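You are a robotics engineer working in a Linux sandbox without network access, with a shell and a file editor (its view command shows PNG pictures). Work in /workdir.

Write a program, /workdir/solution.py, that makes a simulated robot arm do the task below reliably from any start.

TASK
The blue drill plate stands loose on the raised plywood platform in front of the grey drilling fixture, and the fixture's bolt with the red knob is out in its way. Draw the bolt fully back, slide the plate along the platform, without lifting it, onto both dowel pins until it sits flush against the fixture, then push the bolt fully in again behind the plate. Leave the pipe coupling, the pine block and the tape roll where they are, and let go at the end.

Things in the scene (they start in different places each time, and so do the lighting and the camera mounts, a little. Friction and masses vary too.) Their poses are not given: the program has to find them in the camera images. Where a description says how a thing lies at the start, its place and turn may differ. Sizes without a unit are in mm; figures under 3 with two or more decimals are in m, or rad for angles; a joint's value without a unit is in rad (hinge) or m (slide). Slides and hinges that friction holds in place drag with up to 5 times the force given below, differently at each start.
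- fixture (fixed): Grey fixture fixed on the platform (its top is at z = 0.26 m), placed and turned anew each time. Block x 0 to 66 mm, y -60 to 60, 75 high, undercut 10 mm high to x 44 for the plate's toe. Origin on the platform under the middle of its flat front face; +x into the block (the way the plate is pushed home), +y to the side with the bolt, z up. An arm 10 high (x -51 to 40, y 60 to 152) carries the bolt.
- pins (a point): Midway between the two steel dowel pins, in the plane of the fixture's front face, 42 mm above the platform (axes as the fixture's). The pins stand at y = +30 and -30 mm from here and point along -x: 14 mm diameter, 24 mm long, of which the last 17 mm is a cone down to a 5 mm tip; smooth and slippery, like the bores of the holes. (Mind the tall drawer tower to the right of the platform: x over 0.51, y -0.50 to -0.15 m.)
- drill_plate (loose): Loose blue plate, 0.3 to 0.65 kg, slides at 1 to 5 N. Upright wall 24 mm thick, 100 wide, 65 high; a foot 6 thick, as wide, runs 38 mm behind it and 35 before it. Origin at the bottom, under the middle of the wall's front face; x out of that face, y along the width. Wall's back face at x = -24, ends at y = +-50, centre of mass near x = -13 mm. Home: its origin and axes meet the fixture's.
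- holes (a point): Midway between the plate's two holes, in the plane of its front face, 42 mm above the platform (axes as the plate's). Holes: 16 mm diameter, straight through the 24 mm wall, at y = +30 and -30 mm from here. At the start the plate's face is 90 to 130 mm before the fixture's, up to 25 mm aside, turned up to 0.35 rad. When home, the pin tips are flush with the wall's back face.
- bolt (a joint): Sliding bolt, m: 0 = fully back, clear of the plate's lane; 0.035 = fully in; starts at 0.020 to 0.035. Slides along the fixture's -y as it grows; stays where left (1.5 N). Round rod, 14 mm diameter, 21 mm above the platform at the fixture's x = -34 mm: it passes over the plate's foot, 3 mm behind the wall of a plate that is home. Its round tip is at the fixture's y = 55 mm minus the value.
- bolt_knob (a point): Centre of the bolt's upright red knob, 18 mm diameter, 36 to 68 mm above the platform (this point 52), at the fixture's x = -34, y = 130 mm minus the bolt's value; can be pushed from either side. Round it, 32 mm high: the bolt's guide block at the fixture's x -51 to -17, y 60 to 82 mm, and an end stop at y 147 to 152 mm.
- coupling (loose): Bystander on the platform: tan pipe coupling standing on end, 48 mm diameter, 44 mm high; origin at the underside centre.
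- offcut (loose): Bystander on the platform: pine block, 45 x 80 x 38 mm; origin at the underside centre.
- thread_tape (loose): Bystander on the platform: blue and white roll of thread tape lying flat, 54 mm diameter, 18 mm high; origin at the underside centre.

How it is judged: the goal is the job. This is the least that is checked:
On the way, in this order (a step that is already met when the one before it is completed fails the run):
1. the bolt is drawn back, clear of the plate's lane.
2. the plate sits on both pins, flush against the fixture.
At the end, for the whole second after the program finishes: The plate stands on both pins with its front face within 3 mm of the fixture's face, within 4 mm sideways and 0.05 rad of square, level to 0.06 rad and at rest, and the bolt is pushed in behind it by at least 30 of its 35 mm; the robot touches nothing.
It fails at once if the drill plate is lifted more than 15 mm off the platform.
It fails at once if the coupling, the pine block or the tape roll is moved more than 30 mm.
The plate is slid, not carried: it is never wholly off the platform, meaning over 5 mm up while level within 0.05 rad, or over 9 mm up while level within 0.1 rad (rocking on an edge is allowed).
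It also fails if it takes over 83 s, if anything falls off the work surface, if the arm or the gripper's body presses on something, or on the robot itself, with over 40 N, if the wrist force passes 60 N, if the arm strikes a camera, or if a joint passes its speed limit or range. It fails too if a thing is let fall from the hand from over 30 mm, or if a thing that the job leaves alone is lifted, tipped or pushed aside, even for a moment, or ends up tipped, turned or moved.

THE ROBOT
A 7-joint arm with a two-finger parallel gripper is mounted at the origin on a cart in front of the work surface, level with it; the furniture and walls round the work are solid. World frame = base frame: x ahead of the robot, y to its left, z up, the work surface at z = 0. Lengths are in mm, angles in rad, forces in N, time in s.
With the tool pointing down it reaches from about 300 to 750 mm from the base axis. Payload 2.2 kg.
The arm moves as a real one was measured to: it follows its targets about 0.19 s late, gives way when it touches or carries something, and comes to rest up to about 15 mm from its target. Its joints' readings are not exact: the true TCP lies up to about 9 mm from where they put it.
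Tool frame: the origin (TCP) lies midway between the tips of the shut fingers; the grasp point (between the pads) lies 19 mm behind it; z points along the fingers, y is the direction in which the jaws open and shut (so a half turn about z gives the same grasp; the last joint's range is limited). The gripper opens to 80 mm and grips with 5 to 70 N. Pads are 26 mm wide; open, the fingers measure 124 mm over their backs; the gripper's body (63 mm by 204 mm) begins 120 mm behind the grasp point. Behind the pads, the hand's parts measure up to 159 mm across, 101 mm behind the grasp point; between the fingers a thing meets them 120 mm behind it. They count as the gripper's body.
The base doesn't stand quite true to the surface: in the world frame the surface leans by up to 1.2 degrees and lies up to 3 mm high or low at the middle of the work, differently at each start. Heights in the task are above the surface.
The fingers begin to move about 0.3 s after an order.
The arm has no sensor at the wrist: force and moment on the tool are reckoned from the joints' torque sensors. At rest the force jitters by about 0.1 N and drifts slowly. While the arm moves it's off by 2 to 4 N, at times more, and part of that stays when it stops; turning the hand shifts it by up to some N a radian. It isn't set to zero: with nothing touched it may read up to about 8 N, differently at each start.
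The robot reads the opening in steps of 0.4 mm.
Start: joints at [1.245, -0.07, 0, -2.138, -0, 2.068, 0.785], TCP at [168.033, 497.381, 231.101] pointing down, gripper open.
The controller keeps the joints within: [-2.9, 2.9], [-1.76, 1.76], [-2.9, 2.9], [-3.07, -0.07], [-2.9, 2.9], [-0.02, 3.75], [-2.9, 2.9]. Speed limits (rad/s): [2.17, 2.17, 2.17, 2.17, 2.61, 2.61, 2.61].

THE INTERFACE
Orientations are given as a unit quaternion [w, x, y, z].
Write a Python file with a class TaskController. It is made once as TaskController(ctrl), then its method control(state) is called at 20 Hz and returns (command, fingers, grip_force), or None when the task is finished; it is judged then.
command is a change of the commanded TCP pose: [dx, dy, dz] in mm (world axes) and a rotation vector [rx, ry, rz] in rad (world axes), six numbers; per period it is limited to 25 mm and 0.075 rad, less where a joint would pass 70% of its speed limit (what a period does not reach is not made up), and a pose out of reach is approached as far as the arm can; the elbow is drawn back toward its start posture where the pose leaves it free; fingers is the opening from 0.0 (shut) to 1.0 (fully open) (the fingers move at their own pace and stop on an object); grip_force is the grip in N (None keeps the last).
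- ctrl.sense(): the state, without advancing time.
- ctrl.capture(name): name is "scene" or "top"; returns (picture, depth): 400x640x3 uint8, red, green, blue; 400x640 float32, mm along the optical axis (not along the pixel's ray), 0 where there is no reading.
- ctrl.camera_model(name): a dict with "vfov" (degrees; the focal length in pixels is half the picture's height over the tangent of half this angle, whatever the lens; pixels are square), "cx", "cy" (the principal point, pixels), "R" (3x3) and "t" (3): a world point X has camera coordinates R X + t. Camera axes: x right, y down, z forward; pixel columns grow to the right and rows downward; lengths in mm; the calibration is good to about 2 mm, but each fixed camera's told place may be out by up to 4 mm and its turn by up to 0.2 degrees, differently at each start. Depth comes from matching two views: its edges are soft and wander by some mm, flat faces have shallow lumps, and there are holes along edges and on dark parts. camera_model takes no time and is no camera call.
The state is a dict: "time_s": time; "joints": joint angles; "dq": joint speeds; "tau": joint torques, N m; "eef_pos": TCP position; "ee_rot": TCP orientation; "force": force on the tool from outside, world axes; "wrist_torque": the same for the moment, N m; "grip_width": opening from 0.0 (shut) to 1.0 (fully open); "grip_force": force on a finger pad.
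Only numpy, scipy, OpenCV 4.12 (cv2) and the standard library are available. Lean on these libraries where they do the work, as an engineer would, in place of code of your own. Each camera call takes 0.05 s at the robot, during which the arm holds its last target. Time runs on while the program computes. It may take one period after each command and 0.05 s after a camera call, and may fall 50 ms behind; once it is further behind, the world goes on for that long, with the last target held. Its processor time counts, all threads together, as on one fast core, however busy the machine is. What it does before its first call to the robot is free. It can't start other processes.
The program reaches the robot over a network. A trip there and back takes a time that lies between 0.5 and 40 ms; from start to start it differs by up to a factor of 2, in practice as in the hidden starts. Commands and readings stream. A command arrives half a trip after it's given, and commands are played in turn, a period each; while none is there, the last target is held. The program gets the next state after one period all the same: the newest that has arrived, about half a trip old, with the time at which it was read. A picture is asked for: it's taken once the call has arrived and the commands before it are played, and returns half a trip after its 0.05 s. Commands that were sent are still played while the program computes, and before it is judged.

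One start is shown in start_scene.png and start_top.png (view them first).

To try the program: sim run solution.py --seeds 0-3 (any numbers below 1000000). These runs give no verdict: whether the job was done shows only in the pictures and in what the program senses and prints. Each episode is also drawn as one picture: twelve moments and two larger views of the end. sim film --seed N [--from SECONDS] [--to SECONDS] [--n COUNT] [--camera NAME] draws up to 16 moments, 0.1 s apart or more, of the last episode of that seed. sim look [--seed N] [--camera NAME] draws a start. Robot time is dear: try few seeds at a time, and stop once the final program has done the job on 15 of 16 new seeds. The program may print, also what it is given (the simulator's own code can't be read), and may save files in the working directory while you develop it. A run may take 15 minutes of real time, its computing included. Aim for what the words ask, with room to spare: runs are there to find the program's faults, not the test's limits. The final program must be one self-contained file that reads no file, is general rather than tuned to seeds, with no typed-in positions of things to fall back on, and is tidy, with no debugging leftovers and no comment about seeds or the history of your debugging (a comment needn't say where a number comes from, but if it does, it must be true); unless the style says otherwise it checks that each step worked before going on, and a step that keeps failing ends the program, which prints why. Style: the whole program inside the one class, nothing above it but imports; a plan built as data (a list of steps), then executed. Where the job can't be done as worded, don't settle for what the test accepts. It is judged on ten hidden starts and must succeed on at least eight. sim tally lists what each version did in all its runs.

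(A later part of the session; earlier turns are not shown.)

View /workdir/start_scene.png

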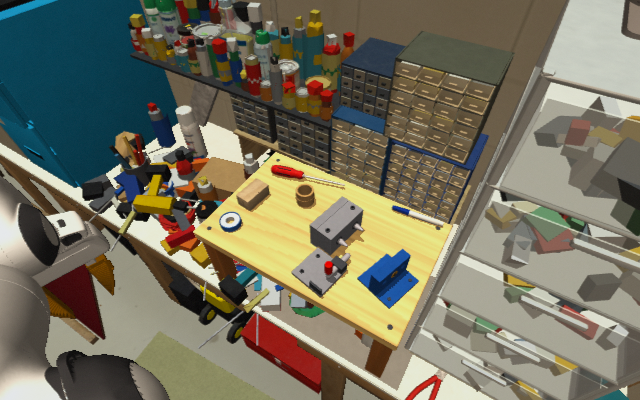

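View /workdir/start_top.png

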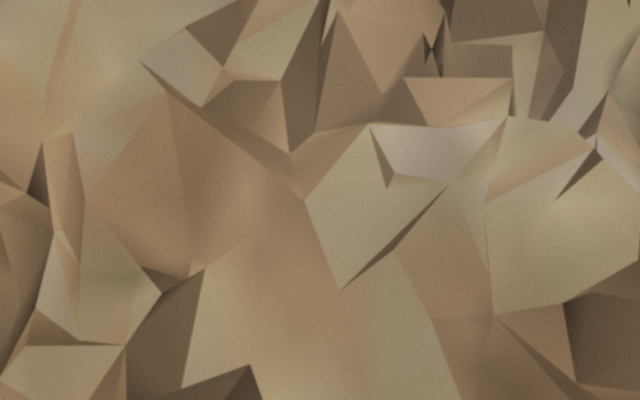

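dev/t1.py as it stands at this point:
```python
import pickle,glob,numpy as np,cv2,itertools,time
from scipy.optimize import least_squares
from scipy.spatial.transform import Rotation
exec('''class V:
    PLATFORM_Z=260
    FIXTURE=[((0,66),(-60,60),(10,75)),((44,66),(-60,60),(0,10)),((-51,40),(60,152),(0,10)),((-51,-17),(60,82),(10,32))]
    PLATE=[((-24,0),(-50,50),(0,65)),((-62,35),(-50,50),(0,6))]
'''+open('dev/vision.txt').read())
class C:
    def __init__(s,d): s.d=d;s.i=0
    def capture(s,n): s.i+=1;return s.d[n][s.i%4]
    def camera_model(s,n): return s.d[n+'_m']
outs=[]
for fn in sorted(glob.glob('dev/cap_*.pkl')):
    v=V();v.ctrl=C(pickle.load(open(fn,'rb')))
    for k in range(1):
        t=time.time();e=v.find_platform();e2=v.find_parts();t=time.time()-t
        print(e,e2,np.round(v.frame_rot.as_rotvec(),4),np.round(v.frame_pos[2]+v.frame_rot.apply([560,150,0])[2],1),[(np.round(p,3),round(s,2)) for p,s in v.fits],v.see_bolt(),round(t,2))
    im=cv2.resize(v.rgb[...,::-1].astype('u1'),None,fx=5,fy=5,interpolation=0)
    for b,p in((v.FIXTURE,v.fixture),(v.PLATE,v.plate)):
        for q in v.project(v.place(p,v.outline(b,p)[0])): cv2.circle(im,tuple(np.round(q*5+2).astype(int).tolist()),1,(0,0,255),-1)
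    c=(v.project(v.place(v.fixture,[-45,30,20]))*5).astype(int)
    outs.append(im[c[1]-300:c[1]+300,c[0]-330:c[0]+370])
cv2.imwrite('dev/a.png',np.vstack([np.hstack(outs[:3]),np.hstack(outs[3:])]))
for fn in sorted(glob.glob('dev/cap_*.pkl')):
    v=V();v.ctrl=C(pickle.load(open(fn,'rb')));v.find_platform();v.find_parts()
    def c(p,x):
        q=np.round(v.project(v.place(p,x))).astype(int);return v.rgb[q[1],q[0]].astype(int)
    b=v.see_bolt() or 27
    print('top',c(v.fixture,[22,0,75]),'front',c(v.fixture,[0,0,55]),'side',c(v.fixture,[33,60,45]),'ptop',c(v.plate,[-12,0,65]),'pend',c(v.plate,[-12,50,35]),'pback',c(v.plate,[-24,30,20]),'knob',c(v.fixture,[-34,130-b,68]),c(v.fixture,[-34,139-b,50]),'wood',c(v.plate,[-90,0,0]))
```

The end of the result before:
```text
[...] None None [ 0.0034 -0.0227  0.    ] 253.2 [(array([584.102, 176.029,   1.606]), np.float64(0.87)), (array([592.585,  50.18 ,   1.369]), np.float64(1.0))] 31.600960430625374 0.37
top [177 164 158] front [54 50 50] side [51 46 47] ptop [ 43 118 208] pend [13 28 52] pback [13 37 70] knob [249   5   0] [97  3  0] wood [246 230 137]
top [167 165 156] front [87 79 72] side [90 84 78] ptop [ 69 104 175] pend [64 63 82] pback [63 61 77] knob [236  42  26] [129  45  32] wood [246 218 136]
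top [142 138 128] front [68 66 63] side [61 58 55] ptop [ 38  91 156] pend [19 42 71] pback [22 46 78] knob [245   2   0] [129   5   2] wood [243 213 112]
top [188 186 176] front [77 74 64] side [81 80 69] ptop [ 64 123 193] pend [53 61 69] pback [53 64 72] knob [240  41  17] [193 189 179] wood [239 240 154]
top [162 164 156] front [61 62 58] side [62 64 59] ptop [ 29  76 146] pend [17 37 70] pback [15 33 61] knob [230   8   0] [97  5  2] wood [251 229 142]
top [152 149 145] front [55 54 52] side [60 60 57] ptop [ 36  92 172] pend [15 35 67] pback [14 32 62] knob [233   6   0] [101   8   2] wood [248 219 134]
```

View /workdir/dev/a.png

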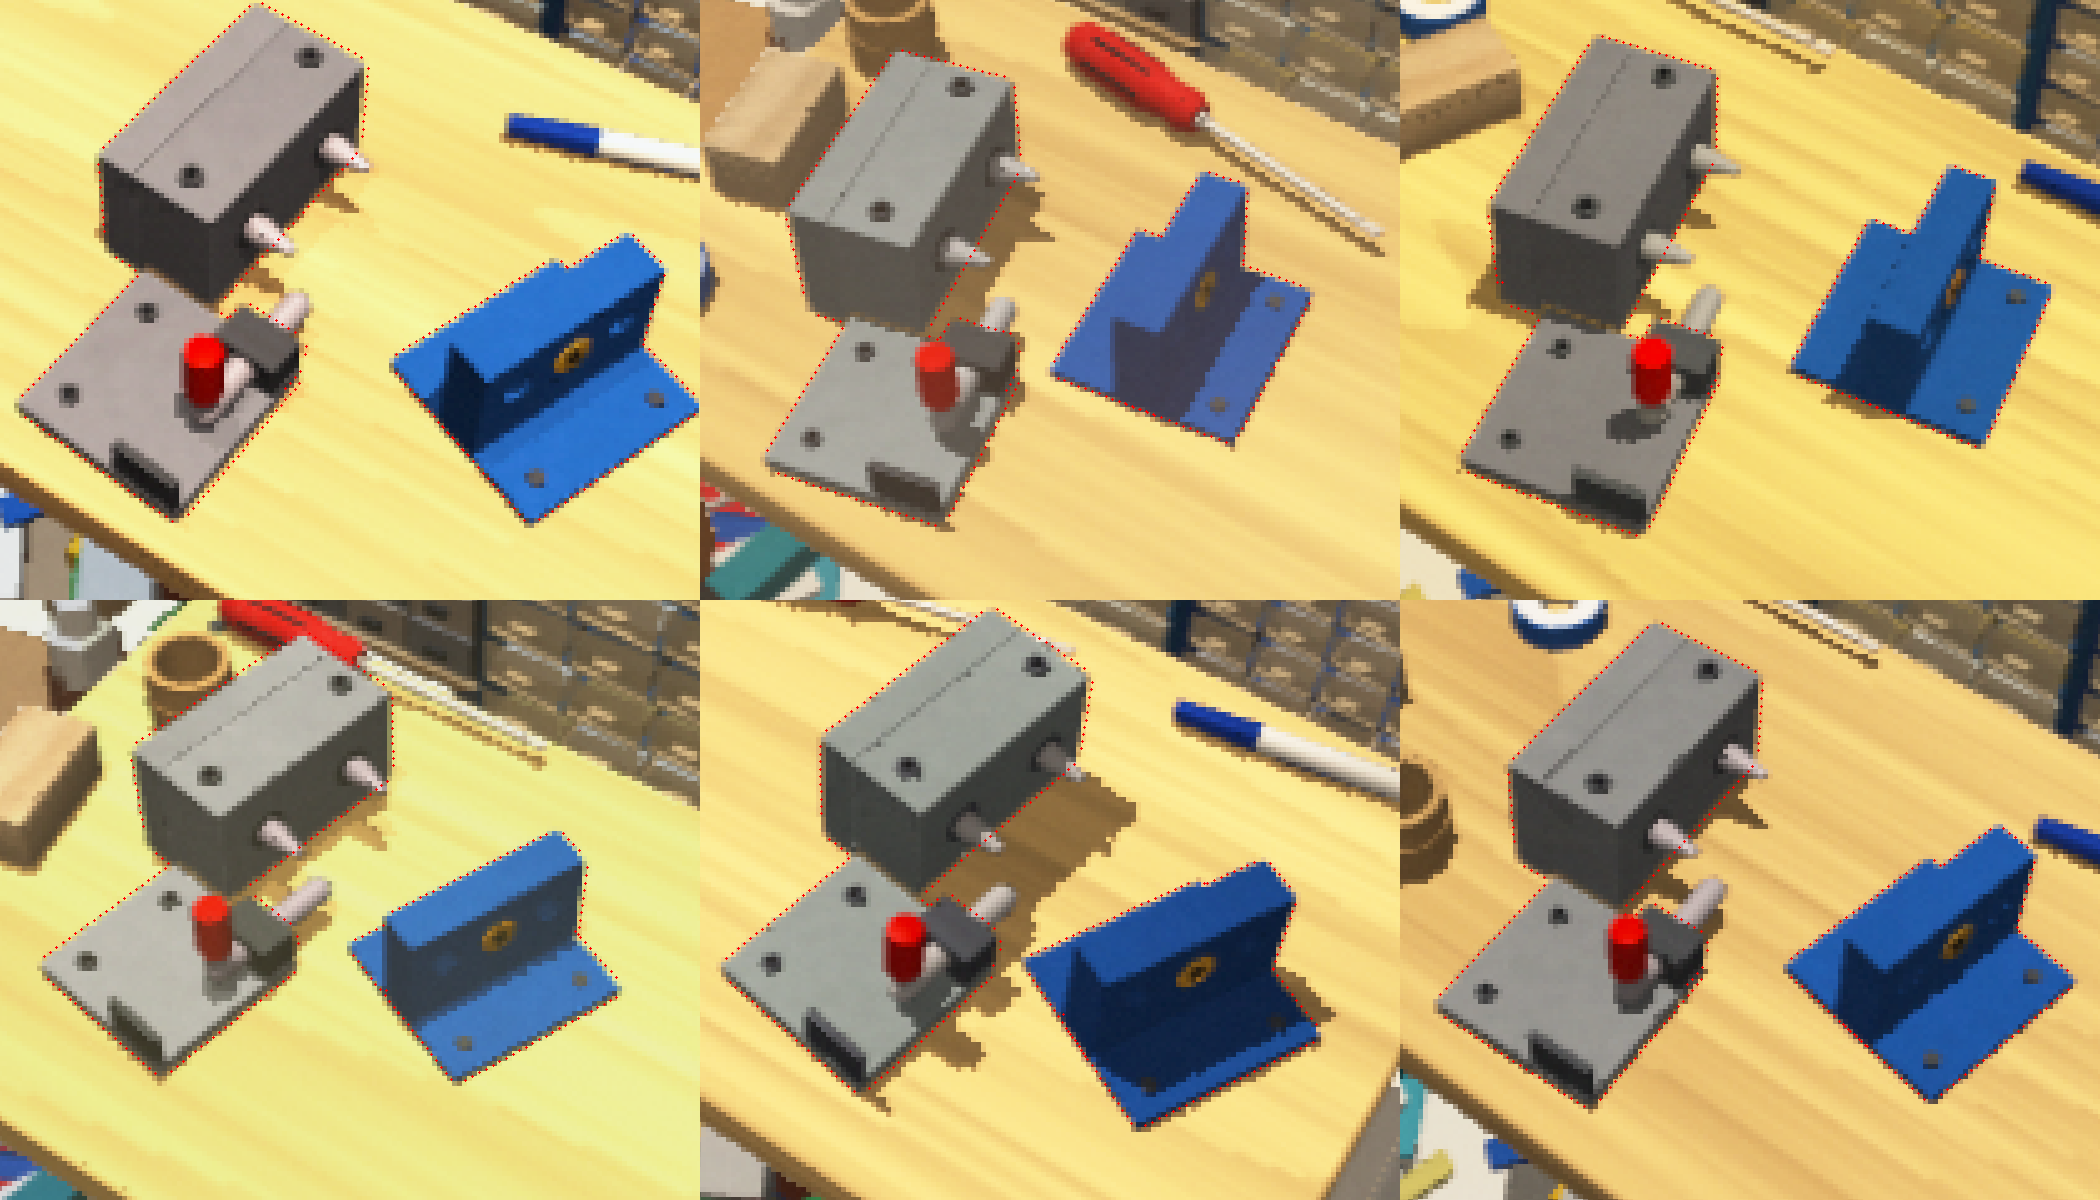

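```bash
cd /workdir; python3 - <<'E'
s=open('dev/vision.txt').read()
s=s.replace("is_blue = (blue > 1.45 * red + 5) & (blue > 1.1 * green)","is_blue = blue > 1.1 * red + 2")
s=s.replace("is_red = (red > 2.5 * green + 10) & (red > 2.5 * blue + 10)","is_red = red > 1.7 * np.maximum(green, blue) + 10")
s=s.replace("(np.ptp(self.rgb, axis=2) < 0.2 * self.rgb.max(2) + 6) & ~is_blue","abs(red - blue) < 0.2 * np.maximum(red, blue) + 6")
open('dev/vision.txt','w').write(s)
open('dev/exp.py','w').write('''
import pickle,numpy as np,cv2,itertools
from scipy.optimize import least_squares
from scipy.spatial.transform import Rotation
class TaskController:
    PLATFORM_Z=260
    FIXTURE=[((0,66),(-60,60),(10,75)),((44,66),(-60,60),(0,10)),((-51,40),(60,152),(0,10)),((-51,-17),(60,82),(10,32))]
    PLATE=[((-24,0),(-50,50),(0,65)),((-62,35),(-50,50),(0,6))]
'''+s+'''
    def __init__(s,c):
        s.ctrl=c;s.g=s.run();s.log=[];s.pics=[];s.f=1.0
    def control(s,st):
        s.st=st
        s.p=s.frame_rot.inv().apply(st['eef_pos']-s.frame_pos) if hasattr(s,'frame_rot') else None
        r=next(s.g,None)
        if r is None: pickle.dump((s.log,s.pics,s.fixture,s.plate,s.ctrl.camera_model('scene'),s.frame_rot,s.frame_pos),open('/workdir/dev/exp.pkl','wb'))
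        return r
    def go(s,p,yaw,T,hold=0.8):
        p0=s.c.copy();y0=s.y;n=int(T*20)
        for i in range(1,n+1+int(hold*20)):
            a=min(i/n,1);a=a*a*(3-2*a) if T<3.5 else a
            q=p0+(np.array(p)-p0)*a;y=y0+(yaw-y0)*a
            d=np.r_[s.frame_rot.apply(q-s.c),0,0,y-s.y];s.c=q;s.y=y
            s.log.append((s.st,q,y,s.p));yield d,s.f,20
            if s.guard and s.st['force'][2]-s.f0>14: return
    def pic(s): s.capture();s.pics.append((s.rgb.astype('u1'),s.depth,s.st))
    def run(s):
        print(s.find_platform(),s.find_parts(),s.fits,s.see_bolt());s.guard=False
        yield np.zeros(6),1,20
        s.c=s.p.copy();s.y=1.245;F=s.fixture;P=s.plate
        yield from s.go([s.c[0]+30,s.c[1]-20,150],1.245,1.3,0)
        s.f=0
        yield from s.go(s.place(F,[25,0,130]),F[2],2.5);s.pic()
        yield from s.go(s.place(F,[25,0,100]),F[2],.6)
        s.f0=s.st['force'][2];s.guard=True
        yield from s.go(s.place(F,[25,0,40]),F[2],4);s.guard=False
        yield from s.go(s.c,F[2],.1);s.pic()
        yield from s.go(s.place(F,[25,0,110]),F[2],1)
        s.f=.6
        yield from s.go(s.place(F,[-34,105,95]),F[2],1);s.pic()
        for d in ([25,0,0],[0,25,0],[0,0,20]):
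            c=s.c.copy()
            yield from s.go(c+d,F[2],3.5,.5)
            yield from s.go(c,F[2],.6,.7)
        yield from s.go(s.place(F,[-50,0,100]),F[2],1);s.pic()
        yield from s.go(s.place(F,[-50,0,100]),F[2]-1.57,1.6);s.pic()
        s.f=.3
        yield from s.go(s.place(P,[-12,0,90]),P[2]-1.57,1);s.pic()
''')
E
sim run dev/exp.py --seeds 1
cat > dev/p.py <<'E'
import pickle,numpy as np,cv2
from scipy.spatial.transform import Rotation as R
log,pics,*_=pickle.load(open('dev/exp.pkl','rb'))
cv2.imwrite('dev/a.png',np.vstack([np.hstack([cv2.resize(p[0][60:340,180:480,::-1],None,fx=2.3,fy=2.3,interpolation=2) for p in pics[i:i+3]]) for i in (0,3)]))
np.set_printoptions(precision=1,suppress=True,linewidth=200)
for st,q,y,p in log[::4]:
    r=R.from_quat(st['ee_rot'],scalar_first=True)*(R.from_euler('z',y)*R.from_euler('x',np.pi)).inv()
    print('%.2f'%st['time_s'],q,p-q,r.as_rotvec()*1000,st['force'],round(st['grip_width']*80,1))
E
python3 dev/p.py; python3 -c "import matplotlib"
```

View /workdir/dev/a.png

```text
seed 1: ran (37.47 s)
  peaks (forces smoothed over 0.04 s; joint_speed as a share of its limit): {'wrist_N': 13.9, 'joint_speed': 0.55}
  printed:
    None None [(array([602.32616383, 172.21443882,   1.77010425]), np.float64(0.9044943820224719)), (array([629.32517497,  57.86795294,   1.71058081]), np.float64(1.0))] 28.888653140795707
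seed 1 drawn, picture: /workdir/pics/film_7_1.png
1 run
0.29 [168.4 496.4 -34.3] [-0.1  0.1 -0.8] [-2.8  0.9 -0. ] [-0.1 -4.  -1.3] 79.9
0.49 [171.2 494.5 -17.2] [ -2.9   1.9 -17.9] [-2.8  0.9 -0. ] [-0.1 -3.9 -1.3] 79.9
0.69 [176.6 490.9  16.1] [ -7.5   6.6 -48. ] [-0.4  0.2 -1. ] [-0.5 -3.8 -3.7] 79.9
0.89 [183.3 486.5  57.4] [-10.1   9.7 -64.6] [-1.4  1.  -9.4] [ 0.6 -2.5 -2.5] 79.9
1.09 [190.  482.   98.8] [-10.4   9.8 -63.7] [  2.2   1.  -13.8] [ 0.5 -3.5 -2.5] 79.9
1.29 [195.4 478.4 132.1] [ -9.4   7.7 -52.5] [  6.3   0.8 -14.9] [ 0.  -2.8 -0.9] 79.9
1.49 [198.2 476.6 149.2] [ -6.5   5.1 -32.1] [  9.1   0.6 -15. ] [ 0.4 -3.6 -0.9] 79.9
1.69 [202.4 473.6 149.8] [-7.5  4.7 -8.1] [ 12.8  -0.5 -20.4] [ 1.  -3.2 -1. ] 79.9
1.89 [219.6 461.6 148.9] [-22.6  15.3  -1.2] [ 14.2  -0.8 -39. ] [-0.7 -3.5 -1.5] 79.9
2.09 [247.8 441.8 147.5] [-38.4  29.   -0.4] [ 11.8   2.  -59. ] [-0.6 -2.4 -2.2] 67.7
2.29 [284.5 416.  145.7] [-47.7  40.7   1. ] [ 10.4   4.7 -77.5] [-0.3 -1.  -1.7] 47.8
2.49 [327.4 386.  143.5] [-53.6  47.6   0.4] [  4.5   6.7 -91.8] [-0.6 -1.3 -1.8] 27.9
2.69 [373.9 353.3 141.2] [-58.6  49.4   0.7] [   0.1    9.2 -101.1] [ 1.  -1.3 -0.9] 8.0
2.89 [421.7 319.8 138.8] [-64.5  45.9   2.3] [   0.7   13.  -105.2] [-0.5 -1.6 -1.1] 0.3
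3.09 [468.3 287.2 136.5] [-69.5  39.7   0.9] [   0.9   17.9 -103.6] [ 0.3 -1.5 -3.4] 0.3
3.29 [511.2 257.1 134.3] [-66.6  33.9  -0. ] [ -4.5  11.3 -96.9] [ 0.5 -2.6 -1. ] 0.3
3.49 [547.9 231.4 132.5] [-58.8  27.2  -0.7] [-12.8   2.9 -85.8] [ 1.7 -1.9 -3.8] 0.3
3.69 [576.1 211.6 131.1] [-46.5  21.7  -1.7] [ -9.2  -3.5 -71.5] [ 1.4 -2.2 -2.4] 0.3
3.89 [593.2 199.6 130.2] [-28.9  13.5  -3.2] [ -5.8 -12.4 -53.2] [ 1.5 -0.9  0.3] 0.3
4.09 [597.4 196.7 130. ] [-10.1   0.9  -4.6] [ -8.6 -13.1 -31.9] [ 2.2 -1.5 -2.8] 0.3
4.29 [597.4 196.7 130. ] [ 0.3 -4.4 -5.2] [-11.9 -12.6 -19.6] [ 0.7 -0.3 -1. ] 0.3
4.49 [597.4 196.7 130. ] [ 1.1 -1.4 -4.5] [ -8.3 -11.4 -14.1] [ 1.8 -2.7 -2.1] 0.3
4.69 [597.4 196.7 130. ] [ 0.9  0.5 -3.9] [ -3.2 -10.4 -10.8] [ 1.1 -1.9 -1.4] 0.3
4.89 [597.4 196.7 129.4] [ 1.   1.1 -3.5] [ 1.2 -8.7 -9.4] [ 1.8 -2.2 -0.3] 0.3
5.17 [597.4 196.7 118.7] [1.  2.  6.9] [ 6.  -6.8 -7.6] [ 1.9 -1.7 -0.1] 0.3
5.38 [597.4 196.7 104.7] [ 0.2  2.8 18.1] [ 7.6 -0.8 -5.9] [ 2.1 -1.6  0.4] 0.3
5.58 [597.4 196.7 100. ] [-2.3  2.6 10.2] [ 6.6 15.  -5.1] [ 1.6 -2.   0. ] 0.3
5.78 [597.4 196.7 100. ] [-2.3  2.5 -1. ] [ 5.3 20.8 -3.8] [ 2.3 -1.9 -0.8] 0.3
5.97 [597.4 196.7 100. ] [-2.1  2.7 -2.5] [ 5.4 21.4 -1.9] [ 0.6 -1.5 -0.8] 0.3
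6.17 [597.4 196.7 100. ] [-2.   2.7 -2.7] [ 5.7 21.5 -0.3] [ 0.7 -1.5 -0.8] 0.3
6.38 [597.4 196.7  99.2] [-1.9  2.7 -2.2] [ 5.9 21.7  1.1] [-0.1 -1.2 -1.2] 0.3
6.58 [597.4 196.7  96.2] [-1.7  2.7  0.6] [ 6.1 21.7  2.6] [ 1.2 -0.7 -1.2] 0.3
6.78 [597.4 196.7  93.2] [-1.1  2.8  2.5] [ 6.5 20.5  3.8] [ 1.6 -1.2 -0.3] 0.3
6.97 [597.4 196.7  90.2] [-0.7  2.8  2.2] [ 6.4 20.9  4.9] [ 3.5 -0.5 -0.2] 0.3
7.17 [597.4 196.7  87.2] [-0.3  2.9  1.8] [ 6.4 21.3  6. ] [ 1.2 -1.7 -0.9] 0.3
7.38 [597.4 196.7  84.2] [0.  3.  1.6] [ 6.4 21.6  6.4] [ 2.  -2.4  0.4] 0.3
7.58 [597.4 196.7  81.2] [0.3 3.1 1.4] [ 6.3 21.7  6.4] [ 1.3 -1.2  0.1] 0.3
7.78 [597.4 196.7  78.2] [0.5 3.1 2.8] [ 6.5 21.2  6.3] [ 2.9 -1.4  1.4] 0.3
7.97 [597.4 196.7  75.2] [0.5 3.2 5.4] [ 7.5 19.   6.2] [ 2.7 -2.4  3.1] 0.3
8.18 [597.4 196.7  72.2] [0.5 3.2 8.3] [ 8.7 16.   6. ] [ 2.5 -1.9  5.3] 0.3
8.38 [597.4 196.7  69.2] [ 0.5  3.2 11.2] [10.  12.9  6. ] [ 1.4 -2.4  6.7] 0.3
8.57 [597.4 196.7  66.2] [ 0.5  3.2 14. ] [11.3  9.9  5.9] [ 0.8 -2.2  7.6] 0.3
8.78 [597.4 196.7  63.2] [ 0.5  3.2 16.9] [12.5  6.8  5.7] [ 0.5 -1.6  8.9] 0.3
8.97 [597.4 196.7  60.2] [ 0.5  3.2 19.8] [13.8  3.8  5.6] [-0.3 -1.6 10.4] 0.3
9.18 [597.4 196.7  57.2] [ 0.5  3.2 22.7] [15.   0.8  5.5] [ 0.2 -2.8 12.1] 0.3
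9.38 [597.4 196.7  55.8] [ 0.5  3.2 24. ] [16.1 -2.1  5.4] [-0.3 -2.2 13.4] 0.3
9.57 [597.4 196.7  55.8] [ 0.4  3.3 24. ] [17.1 -4.7  5.3] [ 0.2 -2.  13.8] 0.3
9.78 [597.4 196.7  55.8] [ 0.4  3.2 24. ] [17.4 -5.4  5.3] [-0.  -1.9 14.1] 0.3
9.97 [597.4 196.7  55.8] [ 0.5  3.3 24. ] [17.4 -5.5  5.3] [-0.1 -2.  14. ] 0.3
10.18 [597.4 196.7  55.8] [ 0.4  3.3 24. ] [17.4 -5.4  5.3] [-0.  -2.  14.1] 0.3
10.46 [597.4 196.7  61.4] [ 0.5  3.3 18.4] [17.5 -5.5  5.3] [ 0.1 -2.  14. ] 0.3
10.66 [597.4 196.7  74.8] [0.4 3.3 5.2] [17.5 -5.8  5.6] [ 1.  -1.8 10.9] 0.3
10.86 [597.4 196.7  90.9] [  0.6   3.3 -10.4] [17.4 -6.9  6.1] [ 1.5 -1.6  4.8] 0.3
11.06 [597.4 196.7 104.4] [ -0.5   3.3 -21.2] [16.5 -4.3  7. ] [ 3.  -0.3 -2.4] 0.3
11.26 [597.4 196.7 110. ] [ -2.    3.3 -14.5] [16.5 -3.1  8.1] [ 2.4 -1.7 -2.6] 0.3
11.46 [597.4 196.7 110. ] [-2.1  3.2 -3.4] [17.8 -6.1  8.2] [ 2.  -1.9 -0.9] 0.3
11.66 [597.4 196.7 110. ] [-1.3  3.4 -2.5] [17.6 -5.9  8.1] [ 2.1 -2.2 -2.1] 0.3
11.86 [597.4 196.7 110. ] [-0.8  3.5 -4. ] [16.6 -4.   8.1] [ 1.5 -2.8 -2. ] 0.3
12.06 [597.4 196.7 110. ] [-0.6  3.5 -4.1] [16.6 -4.1  8.1] [ 1.8 -2.9 -1.6] 0.3
12.26 [587.9 188.5 108.4] [ 9.  11.7 -2.3] [16.8 -4.4  8.1] [ 1.8 -2.7 -1.7] 0.3
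12.46 [565.3 169.  104.7] [31.7 28.8  1. ] [15.5 -3.4  5. ] [ 2.3 -0.4  0.5] 0.7
12.66 [538.3 145.8 100.3] [45.  37.8  1.3] [ 8.4 15.8 -9. ] [ 2.5 -0.2 -0.9] 17.8
12.86 [515.6 126.3  96.6] [41.9 34.9  4.1] [  5.5  26.1 -16.7] [ 2.2 -0.3 -1.4] 37.7
13.06 [506.1 118.1  95. ] [23.9 21.3  4.3] [  5.6  27.2 -17.6] [ 2.7 -0.6 -2.2] 47.8
13.26 [506.1 118.1  95. ] [4.4 7.9 1.7] [  7.1  26.3 -17.3] [ 2.9 -0.8 -1.6] 48.1
13.46 [506.1 118.1  95. ] [-1.2  5.8 -0.1] [  8.4  24.5 -16.7] [ 3.  -0.6 -0.1] 48.1
13.66 [506.1 118.1  95. ] [-1.4  5.7 -1.6] [  8.4  24.8 -16.6] [ 2.9 -1.2 -1. ] 48.1
13.86 [506.1 118.1  95. ] [-1.3  5.8 -1.7] [  8.4  24.7 -16.4] [ 2.9 -0.6 -1.6] 48.1
14.14 [507.6 118.1  95. ] [-2.7  5.6 -1.7] [  8.4  24.6 -16.4] [ 2.8 -0.5 -1.4] 48.1
14.34 [509.  118.1  95. ] [-3.8  5.2 -1.7] [  8.6  23.9 -16.4] [ 2.  -0.9 -1.3] 48.1
14.54 [510.4 118.1  95. ] [-4.8  4.7 -1.6] [  8.9  22.9 -16.6] [ 1.7 -0.3 -2. ] 48.1
14.74 [511.9 118.1  95. ] [-5.8  4.2 -1.5] [  9.1  22.  -16.6] [ 2.2 -0.5 -1.4] 48.1
14.94 [513.3 118.1  95. ] [-6.8  3.7 -1.4] [  9.4  21.  -16.7] [ 1.1  0.2 -1.4] 48.1
15.14 [514.7 118.1  95. ] [-7.8  3.3 -1.3] [  9.6  20.  -16.8] [ 1.2 -1.8 -0.9] 48.1
15.34 [516.1 118.1  95. ] [-8.7  2.9 -1.3] [  9.8  19.1 -16.8] [ 1.5 -1.4 -2.1] 48.1
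15.54 [517.6 118.1  95. ] [-9.5  2.8 -1.9] [  9.7  18.7 -16.7] [ 1.8 -1.5 -2.1] 48.1
15.74 [519.  118.1  95. ] [-10.2   2.6  -2.8] [  9.5  18.7 -16.6] [ 0.5 -1.1 -1.8] 48.1
15.94 [520.4 118.1  95. ] [-10.6   2.4  -3.1] [  9.3  18.6 -16.6] [-0.  -1.2 -1.9] 48.1
16.14 [521.9 118.1  95. ] [-10.6   2.4  -3. ] [  9.2  18.  -16.6] [ 0.6 -2.7 -1.2] 48.1
16.34 [523.3 118.1  95. ] [-10.5   2.4  -3.1] [  9.   17.6 -16.6] [ 0.8 -1.8 -1.1] 48.1
16.54 [524.7 118.1  95. ] [-10.3   2.3  -3.1] [  8.9  17.2 -16.6] [ 0.6 -1.  -0.9] 48.1
16.74 [526.1 118.1  95. ] [-10.2   2.3  -3.1] [  8.8  16.7 -16.6] [ 0.2 -1.4 -0.5] 48.1
16.94 [527.6 118.1  95. ] [-10.1   2.3  -3.1] [  8.7  16.3 -16.5] [ 0.5 -1.3 -1.4] 48.1
17.14 [529.  118.1  95. ] [-9.9  2.3 -3.1] [  8.6  15.8 -16.6] [ 0.3 -0.9 -0.9] 48.1
17.34 [530.4 118.1  95. ] [-9.8  2.3 -3.2] [  8.5  15.3 -16.6] [ 1.2 -1.3 -2.3] 48.1
17.54 [531.1 118.1  95. ] [-9.   2.3 -3.2] [  8.4  14.8 -16.6] [ 1.  -1.5 -1.4] 48.1
17.74 [531.1 118.1  95. ] [-7.6  2.3 -3.2] [  8.3  14.5 -16.6] [ 1.  -0.2 -1.9] 48.1
17.94 [531.1 118.1  95. ] [-7.2  2.4 -3.3] [  8.3  14.4 -16.5] [ 1. -0. -1.] 48.1
18.14 [524.7 118.1  95. ] [-0.7  2.4 -3.2] [  8.2  14.3 -16.5] [ 1.  -0.4 -1.1] 48.1
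18.34 [512.6 118.1  95. ] [11.2  3.  -3.2] [  8.1  14.3 -15.4] [ 1.  -1.4 -0.4] 48.1
18.54 [506.1 118.1  95. ] [15.   4.4 -3.4] [  7.8  15.2 -11.8] [ 2.4 -1.5 -1.6] 48.1
18.74 [506.1 118.1  95. ] [ 6.9  4.5 -2.7] [ 7.7 16.4 -8.2] [ 3.3 -2.6 -2.6] 48.1
18.94 [506.1 118.1  95. ] [ 2.9  3.9 -1.5] [ 8.2 15.3 -7.5] [ 2.9 -3.1 -1.3] 48.1
19.14 [506.1 118.1  95. ] [ 2.2  3.8 -2. ] [ 8.  16.4 -7.5] [ 2.7 -2.9 -1.2] 48.1
19.34 [506.1 118.8  95. ] [ 2.1  3.  -2.3] [ 7.9 16.9 -7.5] [ 3.2 -2.7 -1.2] 48.1
19.54 [506.1 120.2  95. ] [ 2.   1.8 -2.2] [ 7.9 16.9 -7.1] [ 2.9 -3.  -1.5] 48.1
19.74 [506.1 121.7  95. ] [ 1.8  1.3 -2.3] [ 7.6 16.8 -5.3] [ 1.6 -2.9 -1.7] 48.1
19.94 [506.1 123.1  95. ] [ 1.5  1.  -2.3] [ 7.4 16.8 -3.1] [ 2.4 -3.1 -1.4] 48.1
20.14 [506.1 124.5  95. ] [ 1.3  0.6 -2.3] [ 7.1 16.7 -1.1] [ 1.9 -2.  -2.1] 48.1
20.34 [506.1 126.   95. ] [ 1.   0.1 -2.3] [ 6.9 16.7  0.9] [ 2.  -1.9 -2.8] 48.1
20.54 [506.1 127.4  95. ] [ 0.8 -0.3 -2.3] [ 6.7 16.6  2.8] [ 3.1 -2.7 -1.4] 48.1
20.74 [506.1 128.8  95. ] [ 0.5 -0.7 -2.3] [ 6.5 16.6  4.8] [ 1.8 -3.6 -0.2] 48.1
20.94 [506.1 130.2  95. ] [ 0.3 -1.2 -2.3] [ 6.3 16.5  6.7] [ 1.9 -2.7 -1.4] 48.1
21.14 [506.1 131.7  95. ] [ 0.  -1.6 -2.3] [ 6.  16.5  7.2] [ 2.5 -3.6 -2.1] 48.1
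21.34 [506.1 133.1  95. ] [-0.2 -2.  -2.3] [ 5.8 16.5  7.2] [ 2.5 -2.3 -1.5] 48.1
21.54 [506.1 134.5  95. ] [-0.5 -2.4 -2.3] [ 5.6 16.4  7. ] [ 2.7 -1.8 -0.9] 48.1
21.74 [506.1 136.   95. ] [-0.8 -2.8 -2.3] [ 5.3 16.4  6.7] [ 2.1 -1.9 -1.2] 48.1
21.94 [506.1 137.4  95. ] [-1.  -3.2 -2.3] [ 5.1 16.3  6.5] [ 1.7 -2.2 -1.3] 48.1
22.14 [506.1 138.8  95. ] [-1.3 -3.6 -2.3] [ 4.8 16.3  6.3] [ 2.1 -2.1 -1.8] 48.1
22.34 [506.1 140.2  95. ] [-1.6 -3.8 -2.3] [ 4.7 16.3  6.2] [ 2.3 -2.1 -1.1] 48.1
22.54 [506.1 141.7  95. ] [-2.  -3.9 -2.4] [ 4.6 16.3  6.3] [ 2.1 -1.9 -0.6] 48.1
22.74 [506.1 143.1  95. ] [-2.4 -4.  -2.4] [ 4.5 16.3  6.3] [ 2.5 -1.4 -1.2] 48.1
22.94 [506.1 143.1  95. ] [-2.7 -2.7 -2.4] [ 4.4 16.3  6.2] [ 3.  -0.9 -0.4] 48.1
23.14 [506.1 143.1  95. ] [-2.9 -2.1 -2.3] [ 4.4 16.2  6.4] [ 1.9 -0.6 -0.1] 48.1
23.34 [506.1 141.2  95. ] [-2.9 -0.3 -2.4] [ 4.4 16.3  6.3] [ 1.9 -0.7 -0.2] 48.1
23.54 [506.1 130.6  95. ] [-2.9 10.4 -2.4] [ 4.4 16.2  6.3] [ 2.  -0.6 -0.1] 48.1
23.74 [506.1 120.   95. ] [-2.4 19.2 -2.4] [ 4.8 16.4  2.6] [ 1.4 -0.8 -1.3] 48.1
23.94 [506.1 118.1  95. ] [ 0.1 11.8 -2.3] [  6.2  16.6 -11.3] [ 2.3 -0.1 -2.4] 48.1
24.14 [506.1 118.1  95. ] [ 1.6  5.8 -2.3] [  6.9  16.7 -15.5] [ 1.  -1.3 -1.6] 48.1
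24.34 [506.1 118.1  95. ] [ 1.6  5.7 -2.3] [  6.9  16.7 -15.6] [ 1.  -0.8 -0.8] 48.1
24.54 [506.1 118.1  95. ] [ 1.6  5.7 -2.3] [  6.9  16.7 -15.6] [ 1.  -0.3 -1.1] 48.1
24.74 [506.1 118.1  96.1] [ 1.6  5.7 -3.4] [  6.9  16.7 -15.7] [ 1.1 -0.3 -1. ] 48.1
24.94 [506.1 118.1  97.3] [ 1.6  5.7 -4.5] [  6.9  16.7 -15.6] [ 1.3 -0.3 -1.1] 48.1
25.14 [506.1 118.1  98.4] [ 1.6  5.7 -5.3] [  7.1  15.9 -15.6] [ 2.  -0.3 -0.9] 48.1
25.34 [506.1 118.1  99.6] [ 1.6  5.7 -5.6] [  7.5  14.5 -15.6] [ 1.9  0.  -1. ] 48.1
25.54 [506.1 118.1 100.7] [ 1.5  5.7 -6. ] [  7.8  13.1 -15.6] [ 2.1 -0.6 -2.1] 48.1
25.74 [506.1 118.1 101.9] [ 1.5  5.7 -6.5] [  8.2  11.8 -15.6] [ 3.  -0.7 -1.7] 48.1
25.94 [506.1 118.1 103. ] [ 1.4  5.7 -6.9] [  8.5  10.6 -15.6] [ 2.7 -0.3 -2.2] 48.1
26.14 [506.1 118.1 104.1] [ 1.4  5.7 -7.4] [  8.8   9.3 -15.5] [ 1.7 -1.7 -2.9] 48.1
26.34 [506.1 118.1 105.3] [ 1.4  5.6 -7.9] [  9.1   8.1 -15.4] [ 2.9 -1.1 -3.1] 48.1
26.54 [506.1 118.1 106.4] [ 1.4  5.7 -8.2] [  9.5   6.6 -15.3] [ 2.5 -2.4 -3.2] 48.1
26.74 [506.1 118.1 107.6] [ 1.9  5.8 -8.3] [ 10.    4.5 -15.3] [ 2.1 -2.3 -2.1] 48.1
26.94 [506.1 118.1 108.7] [ 2.5  5.9 -8.4] [ 10.5   2.4 -15.3] [ 1.8 -2.3 -3.1] 48.1
27.14 [506.1 118.1 109.9] [ 3.1  6.1 -8.5] [ 11.1   0.3 -15.2] [ 2.  -2.8 -2.6] 48.1
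27.34 [506.1 118.1 111. ] [ 3.8  6.2 -8.6] [ 11.6  -1.9 -15.2] [ 1.9 -1.9 -2.8] 48.1
27.54 [506.1 118.1 112.1] [ 4.1  6.3 -8.6] [ 11.9  -3.  -15.2] [ 1.4 -1.6 -2.8] 48.1
27.74 [506.1 118.1 113.3] [ 4.   6.3 -8.6] [ 11.9  -3.1 -15.2] [ 1.3 -1.4 -1.5] 48.1
27.94 [506.1 118.1 114.4] [ 4.   6.3 -8.5] [ 11.9  -3.2 -15.1] [ 1.8 -0.4 -2.5] 48.1
28.14 [506.1 118.1 115. ] [ 3.9  6.3 -7.9] [ 11.9  -3.3 -15.1] [ 2.8 -1.3 -2.4] 48.1
28.34 [506.1 118.1 115. ] [ 3.9  6.3 -6.9] [ 12.   -3.5 -15.1] [ 3.3 -1.8 -2.5] 48.1
28.54 [506.1 118.1 115. ] [ 3.9  6.3 -6.8] [ 12.   -3.5 -15.1] [ 3.  -2.4 -2.6] 48.1
28.74 [506.1 118.1 109.8] [ 3.9  6.2 -1.6] [ 12.   -3.5 -15.1] [ 3.1 -2.2 -2.8] 48.1
28.94 [506.1 118.1 100.2] [3.9 6.2 8. ] [ 12.   -3.4 -15.2] [ 3.3 -2.  -2.8] 48.1
29.14 [506.1 118.1  95. ] [1.2 5.4 8.3] [  9.6   6.4 -15.4] [ 3.2 -0.4 -1.2] 48.1
29.34 [506.1 118.1  95. ] [-2.7  4.5  0.8] [  6.3  19.7 -15.6] [ 0.9 -2.3 -0.4] 48.1
29.54 [506.1 118.1  95. ] [-3.2  4.3 -0.9] [  5.8  21.7 -15.6] [ 2.7 -1.2 -0.2] 48.1
29.74 [506.1 118.1  95. ] [-3.1  4.3 -0.8] [  5.9  21.4 -15.6] [ 2.5 -1.5 -0.4] 48.1
29.94 [509.1 118.2  95.1] [-6.1  4.1 -1. ] [  5.9  21.4 -15.7] [ 2.5 -1.5 -0.4] 48.1
30.14 [529.1 119.2  96.1] [-25.6   3.1  -1.9] [  6.2  20.3 -15.7] [ 1.8 -1.  -0.7] 48.1
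30.34 [559.2 120.7  97.5] [-48.8   1.4  -3.2] [  7.4  14.7 -15.1] [ 0.6 -1.4 -1. ] 48.1
30.54 [589.3 122.1  98.9] [-53.7   1.3  -2.9] [  9.2   3.5 -14.8] [ 0.4 -2.4 -1.7] 48.1
30.74 [609.3 123.1  99.9] [-38.2   2.7  -4.2] [ 11.2 -10.8 -14.5] [ 1.7 -1.1 -1.6] 48.1
30.94 [612.2 123.2 100. ] [-13.8   3.9  -5.9] [  9.9 -10.7 -14.5] [ 1.3 -0.9 -0.5] 48.1
31.14 [612.2 123.2 100. ] [-1.4  4.8 -6.6] [  8.8  -8.  -14.8] [ 0.8 -1.3 -1.2] 48.1
31.34 [612.2 123.2 100. ] [-0.   5.1 -5.1] [  8.6  -7.6 -14.7] [ 0.8 -2.9 -1.8] 48.1
31.54 [612.2 123.2 100. ] [ 0.1  5.1 -4. ] [  8.8  -8.2 -14.6] [ 1.2 -2.7 -1.7] 48.1
31.82 [612.2 123.2 100. ] [ 0.   5.1 -4. ] [ 8.7 -8.2  3. ] [ 0.6 -2.4 -1.6] 48.1
32.02 [612.2 123.2 100. ] [ 0.1  4.9 -4. ] [  8.1  -8.7 129.6] [ 0.9 -2.1 -1.6] 48.1
32.23 [612.2 123.2 100. ] [ 0.2  3.9 -4. ] [  7.2  -9.3 274.5] [ 1.3 -2.3 -1.2] 48.1
32.42 [612.2 123.2 100. ] [ 0.6  2.1 -4. ] [  6.1  -9.6 367. ] [ 1.1 -1.  -0.1] 48.1
32.62 [612.2 123.2 100. ] [ 1.   0.2 -3.9] [  3.8  -9.8 408.1] [ 0.6 -2.4 -0.9] 48.1
32.83 [612.2 123.2 100. ] [ 1.  -0.1 -3.9] [  0.5  -9.7 398.9] [-0.8 -2.4 -1.8] 48.1
33.02 [612.2 123.2 100. ] [ 0.9 -0.5 -3.8] [ -2.3  -9.6 338.2] [-2.3 -3.5 -1.7] 48.1
33.23 [612.2 123.2 100. ] [ 0.9 -1.1 -3.8] [ -4.   -9.4 226. ] [-3.  -2.8 -1.7] 48.1
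33.42 [612.2 123.2 100. ] [ 0.8 -1.4 -3.8] [-4.3 -9.4 81.5] [-4.1 -2.6 -2. ] 48.1
33.62 [612.2 123.2 100. ] [ 0.7 -1.4 -3.8] [-4.1 -9.3 22.8] [-4.9 -3.4 -1.4] 48.1
33.83 [612.2 123.2 100. ] [ 0.7 -1.4 -3.8] [-4.1 -9.3 12.7] [-4.2 -3.1 -1.7] 48.1
34.02 [612.2 123.2 100. ] [ 0.7 -1.3 -3.8] [-4.1 -9.4 10.8] [-4.1 -3.5 -2. ] 48.1
34.32 [612.8 121.   99.7] [ 0.2  0.8 -3.6] [-4.1 -9.3 11.8] [-4.1 -3.5 -1.7] 48.1
34.52 [616.3 106.5  97.8] [-3.3 15.1 -1.7] [-4.2 -9.3 22.5] [-4.1 -3.4 -1.7] 48.1
34.72 [621.6  84.6  95. ] [-7.2 29.6  0.5] [-4.6 -8.1 27.3] [-4.6 -2.8 -2.6] 40.5
34.92 [626.9  62.7  92.2] [-9.  31.5  0.9] [-5.9 -4.1 14.7] [-4.4 -3.1 -1.3] 24.8
35.12 [630.5  48.1  90.3] [-9.  21.4 -0.7] [-8.8  1.4  4.2] [-4.1 -2.2 -0.9] 24.1
35.32 [631.  46.  90.] [-6.2  5.  -2.9] [-10.6   4.4  -8.4] [-3.2 -3.8 -0.4] 24.1
35.52 [631.  46.  90.] [-4.6 -1.2 -3.8] [-11.    5.  -13.7] [-4.7 -3.1 -1.1] 24.1
35.72 [631.  46.  90.] [-4.3 -1.2 -3.6] [-11.    4.3 -13.7] [-5.1 -2.8 -0.8] 24.1
35.92 [631.  46.  90.] [-4.2 -1.2 -3.4] [-11.    4.  -13.7] [-5.3 -2.7 -0.6] 24.1
Traceback (most recent call last):
  File "<string>", line 1, in <module>
    import matplotlib
ModuleNotFoundError: No module named 'matplotlib'
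```

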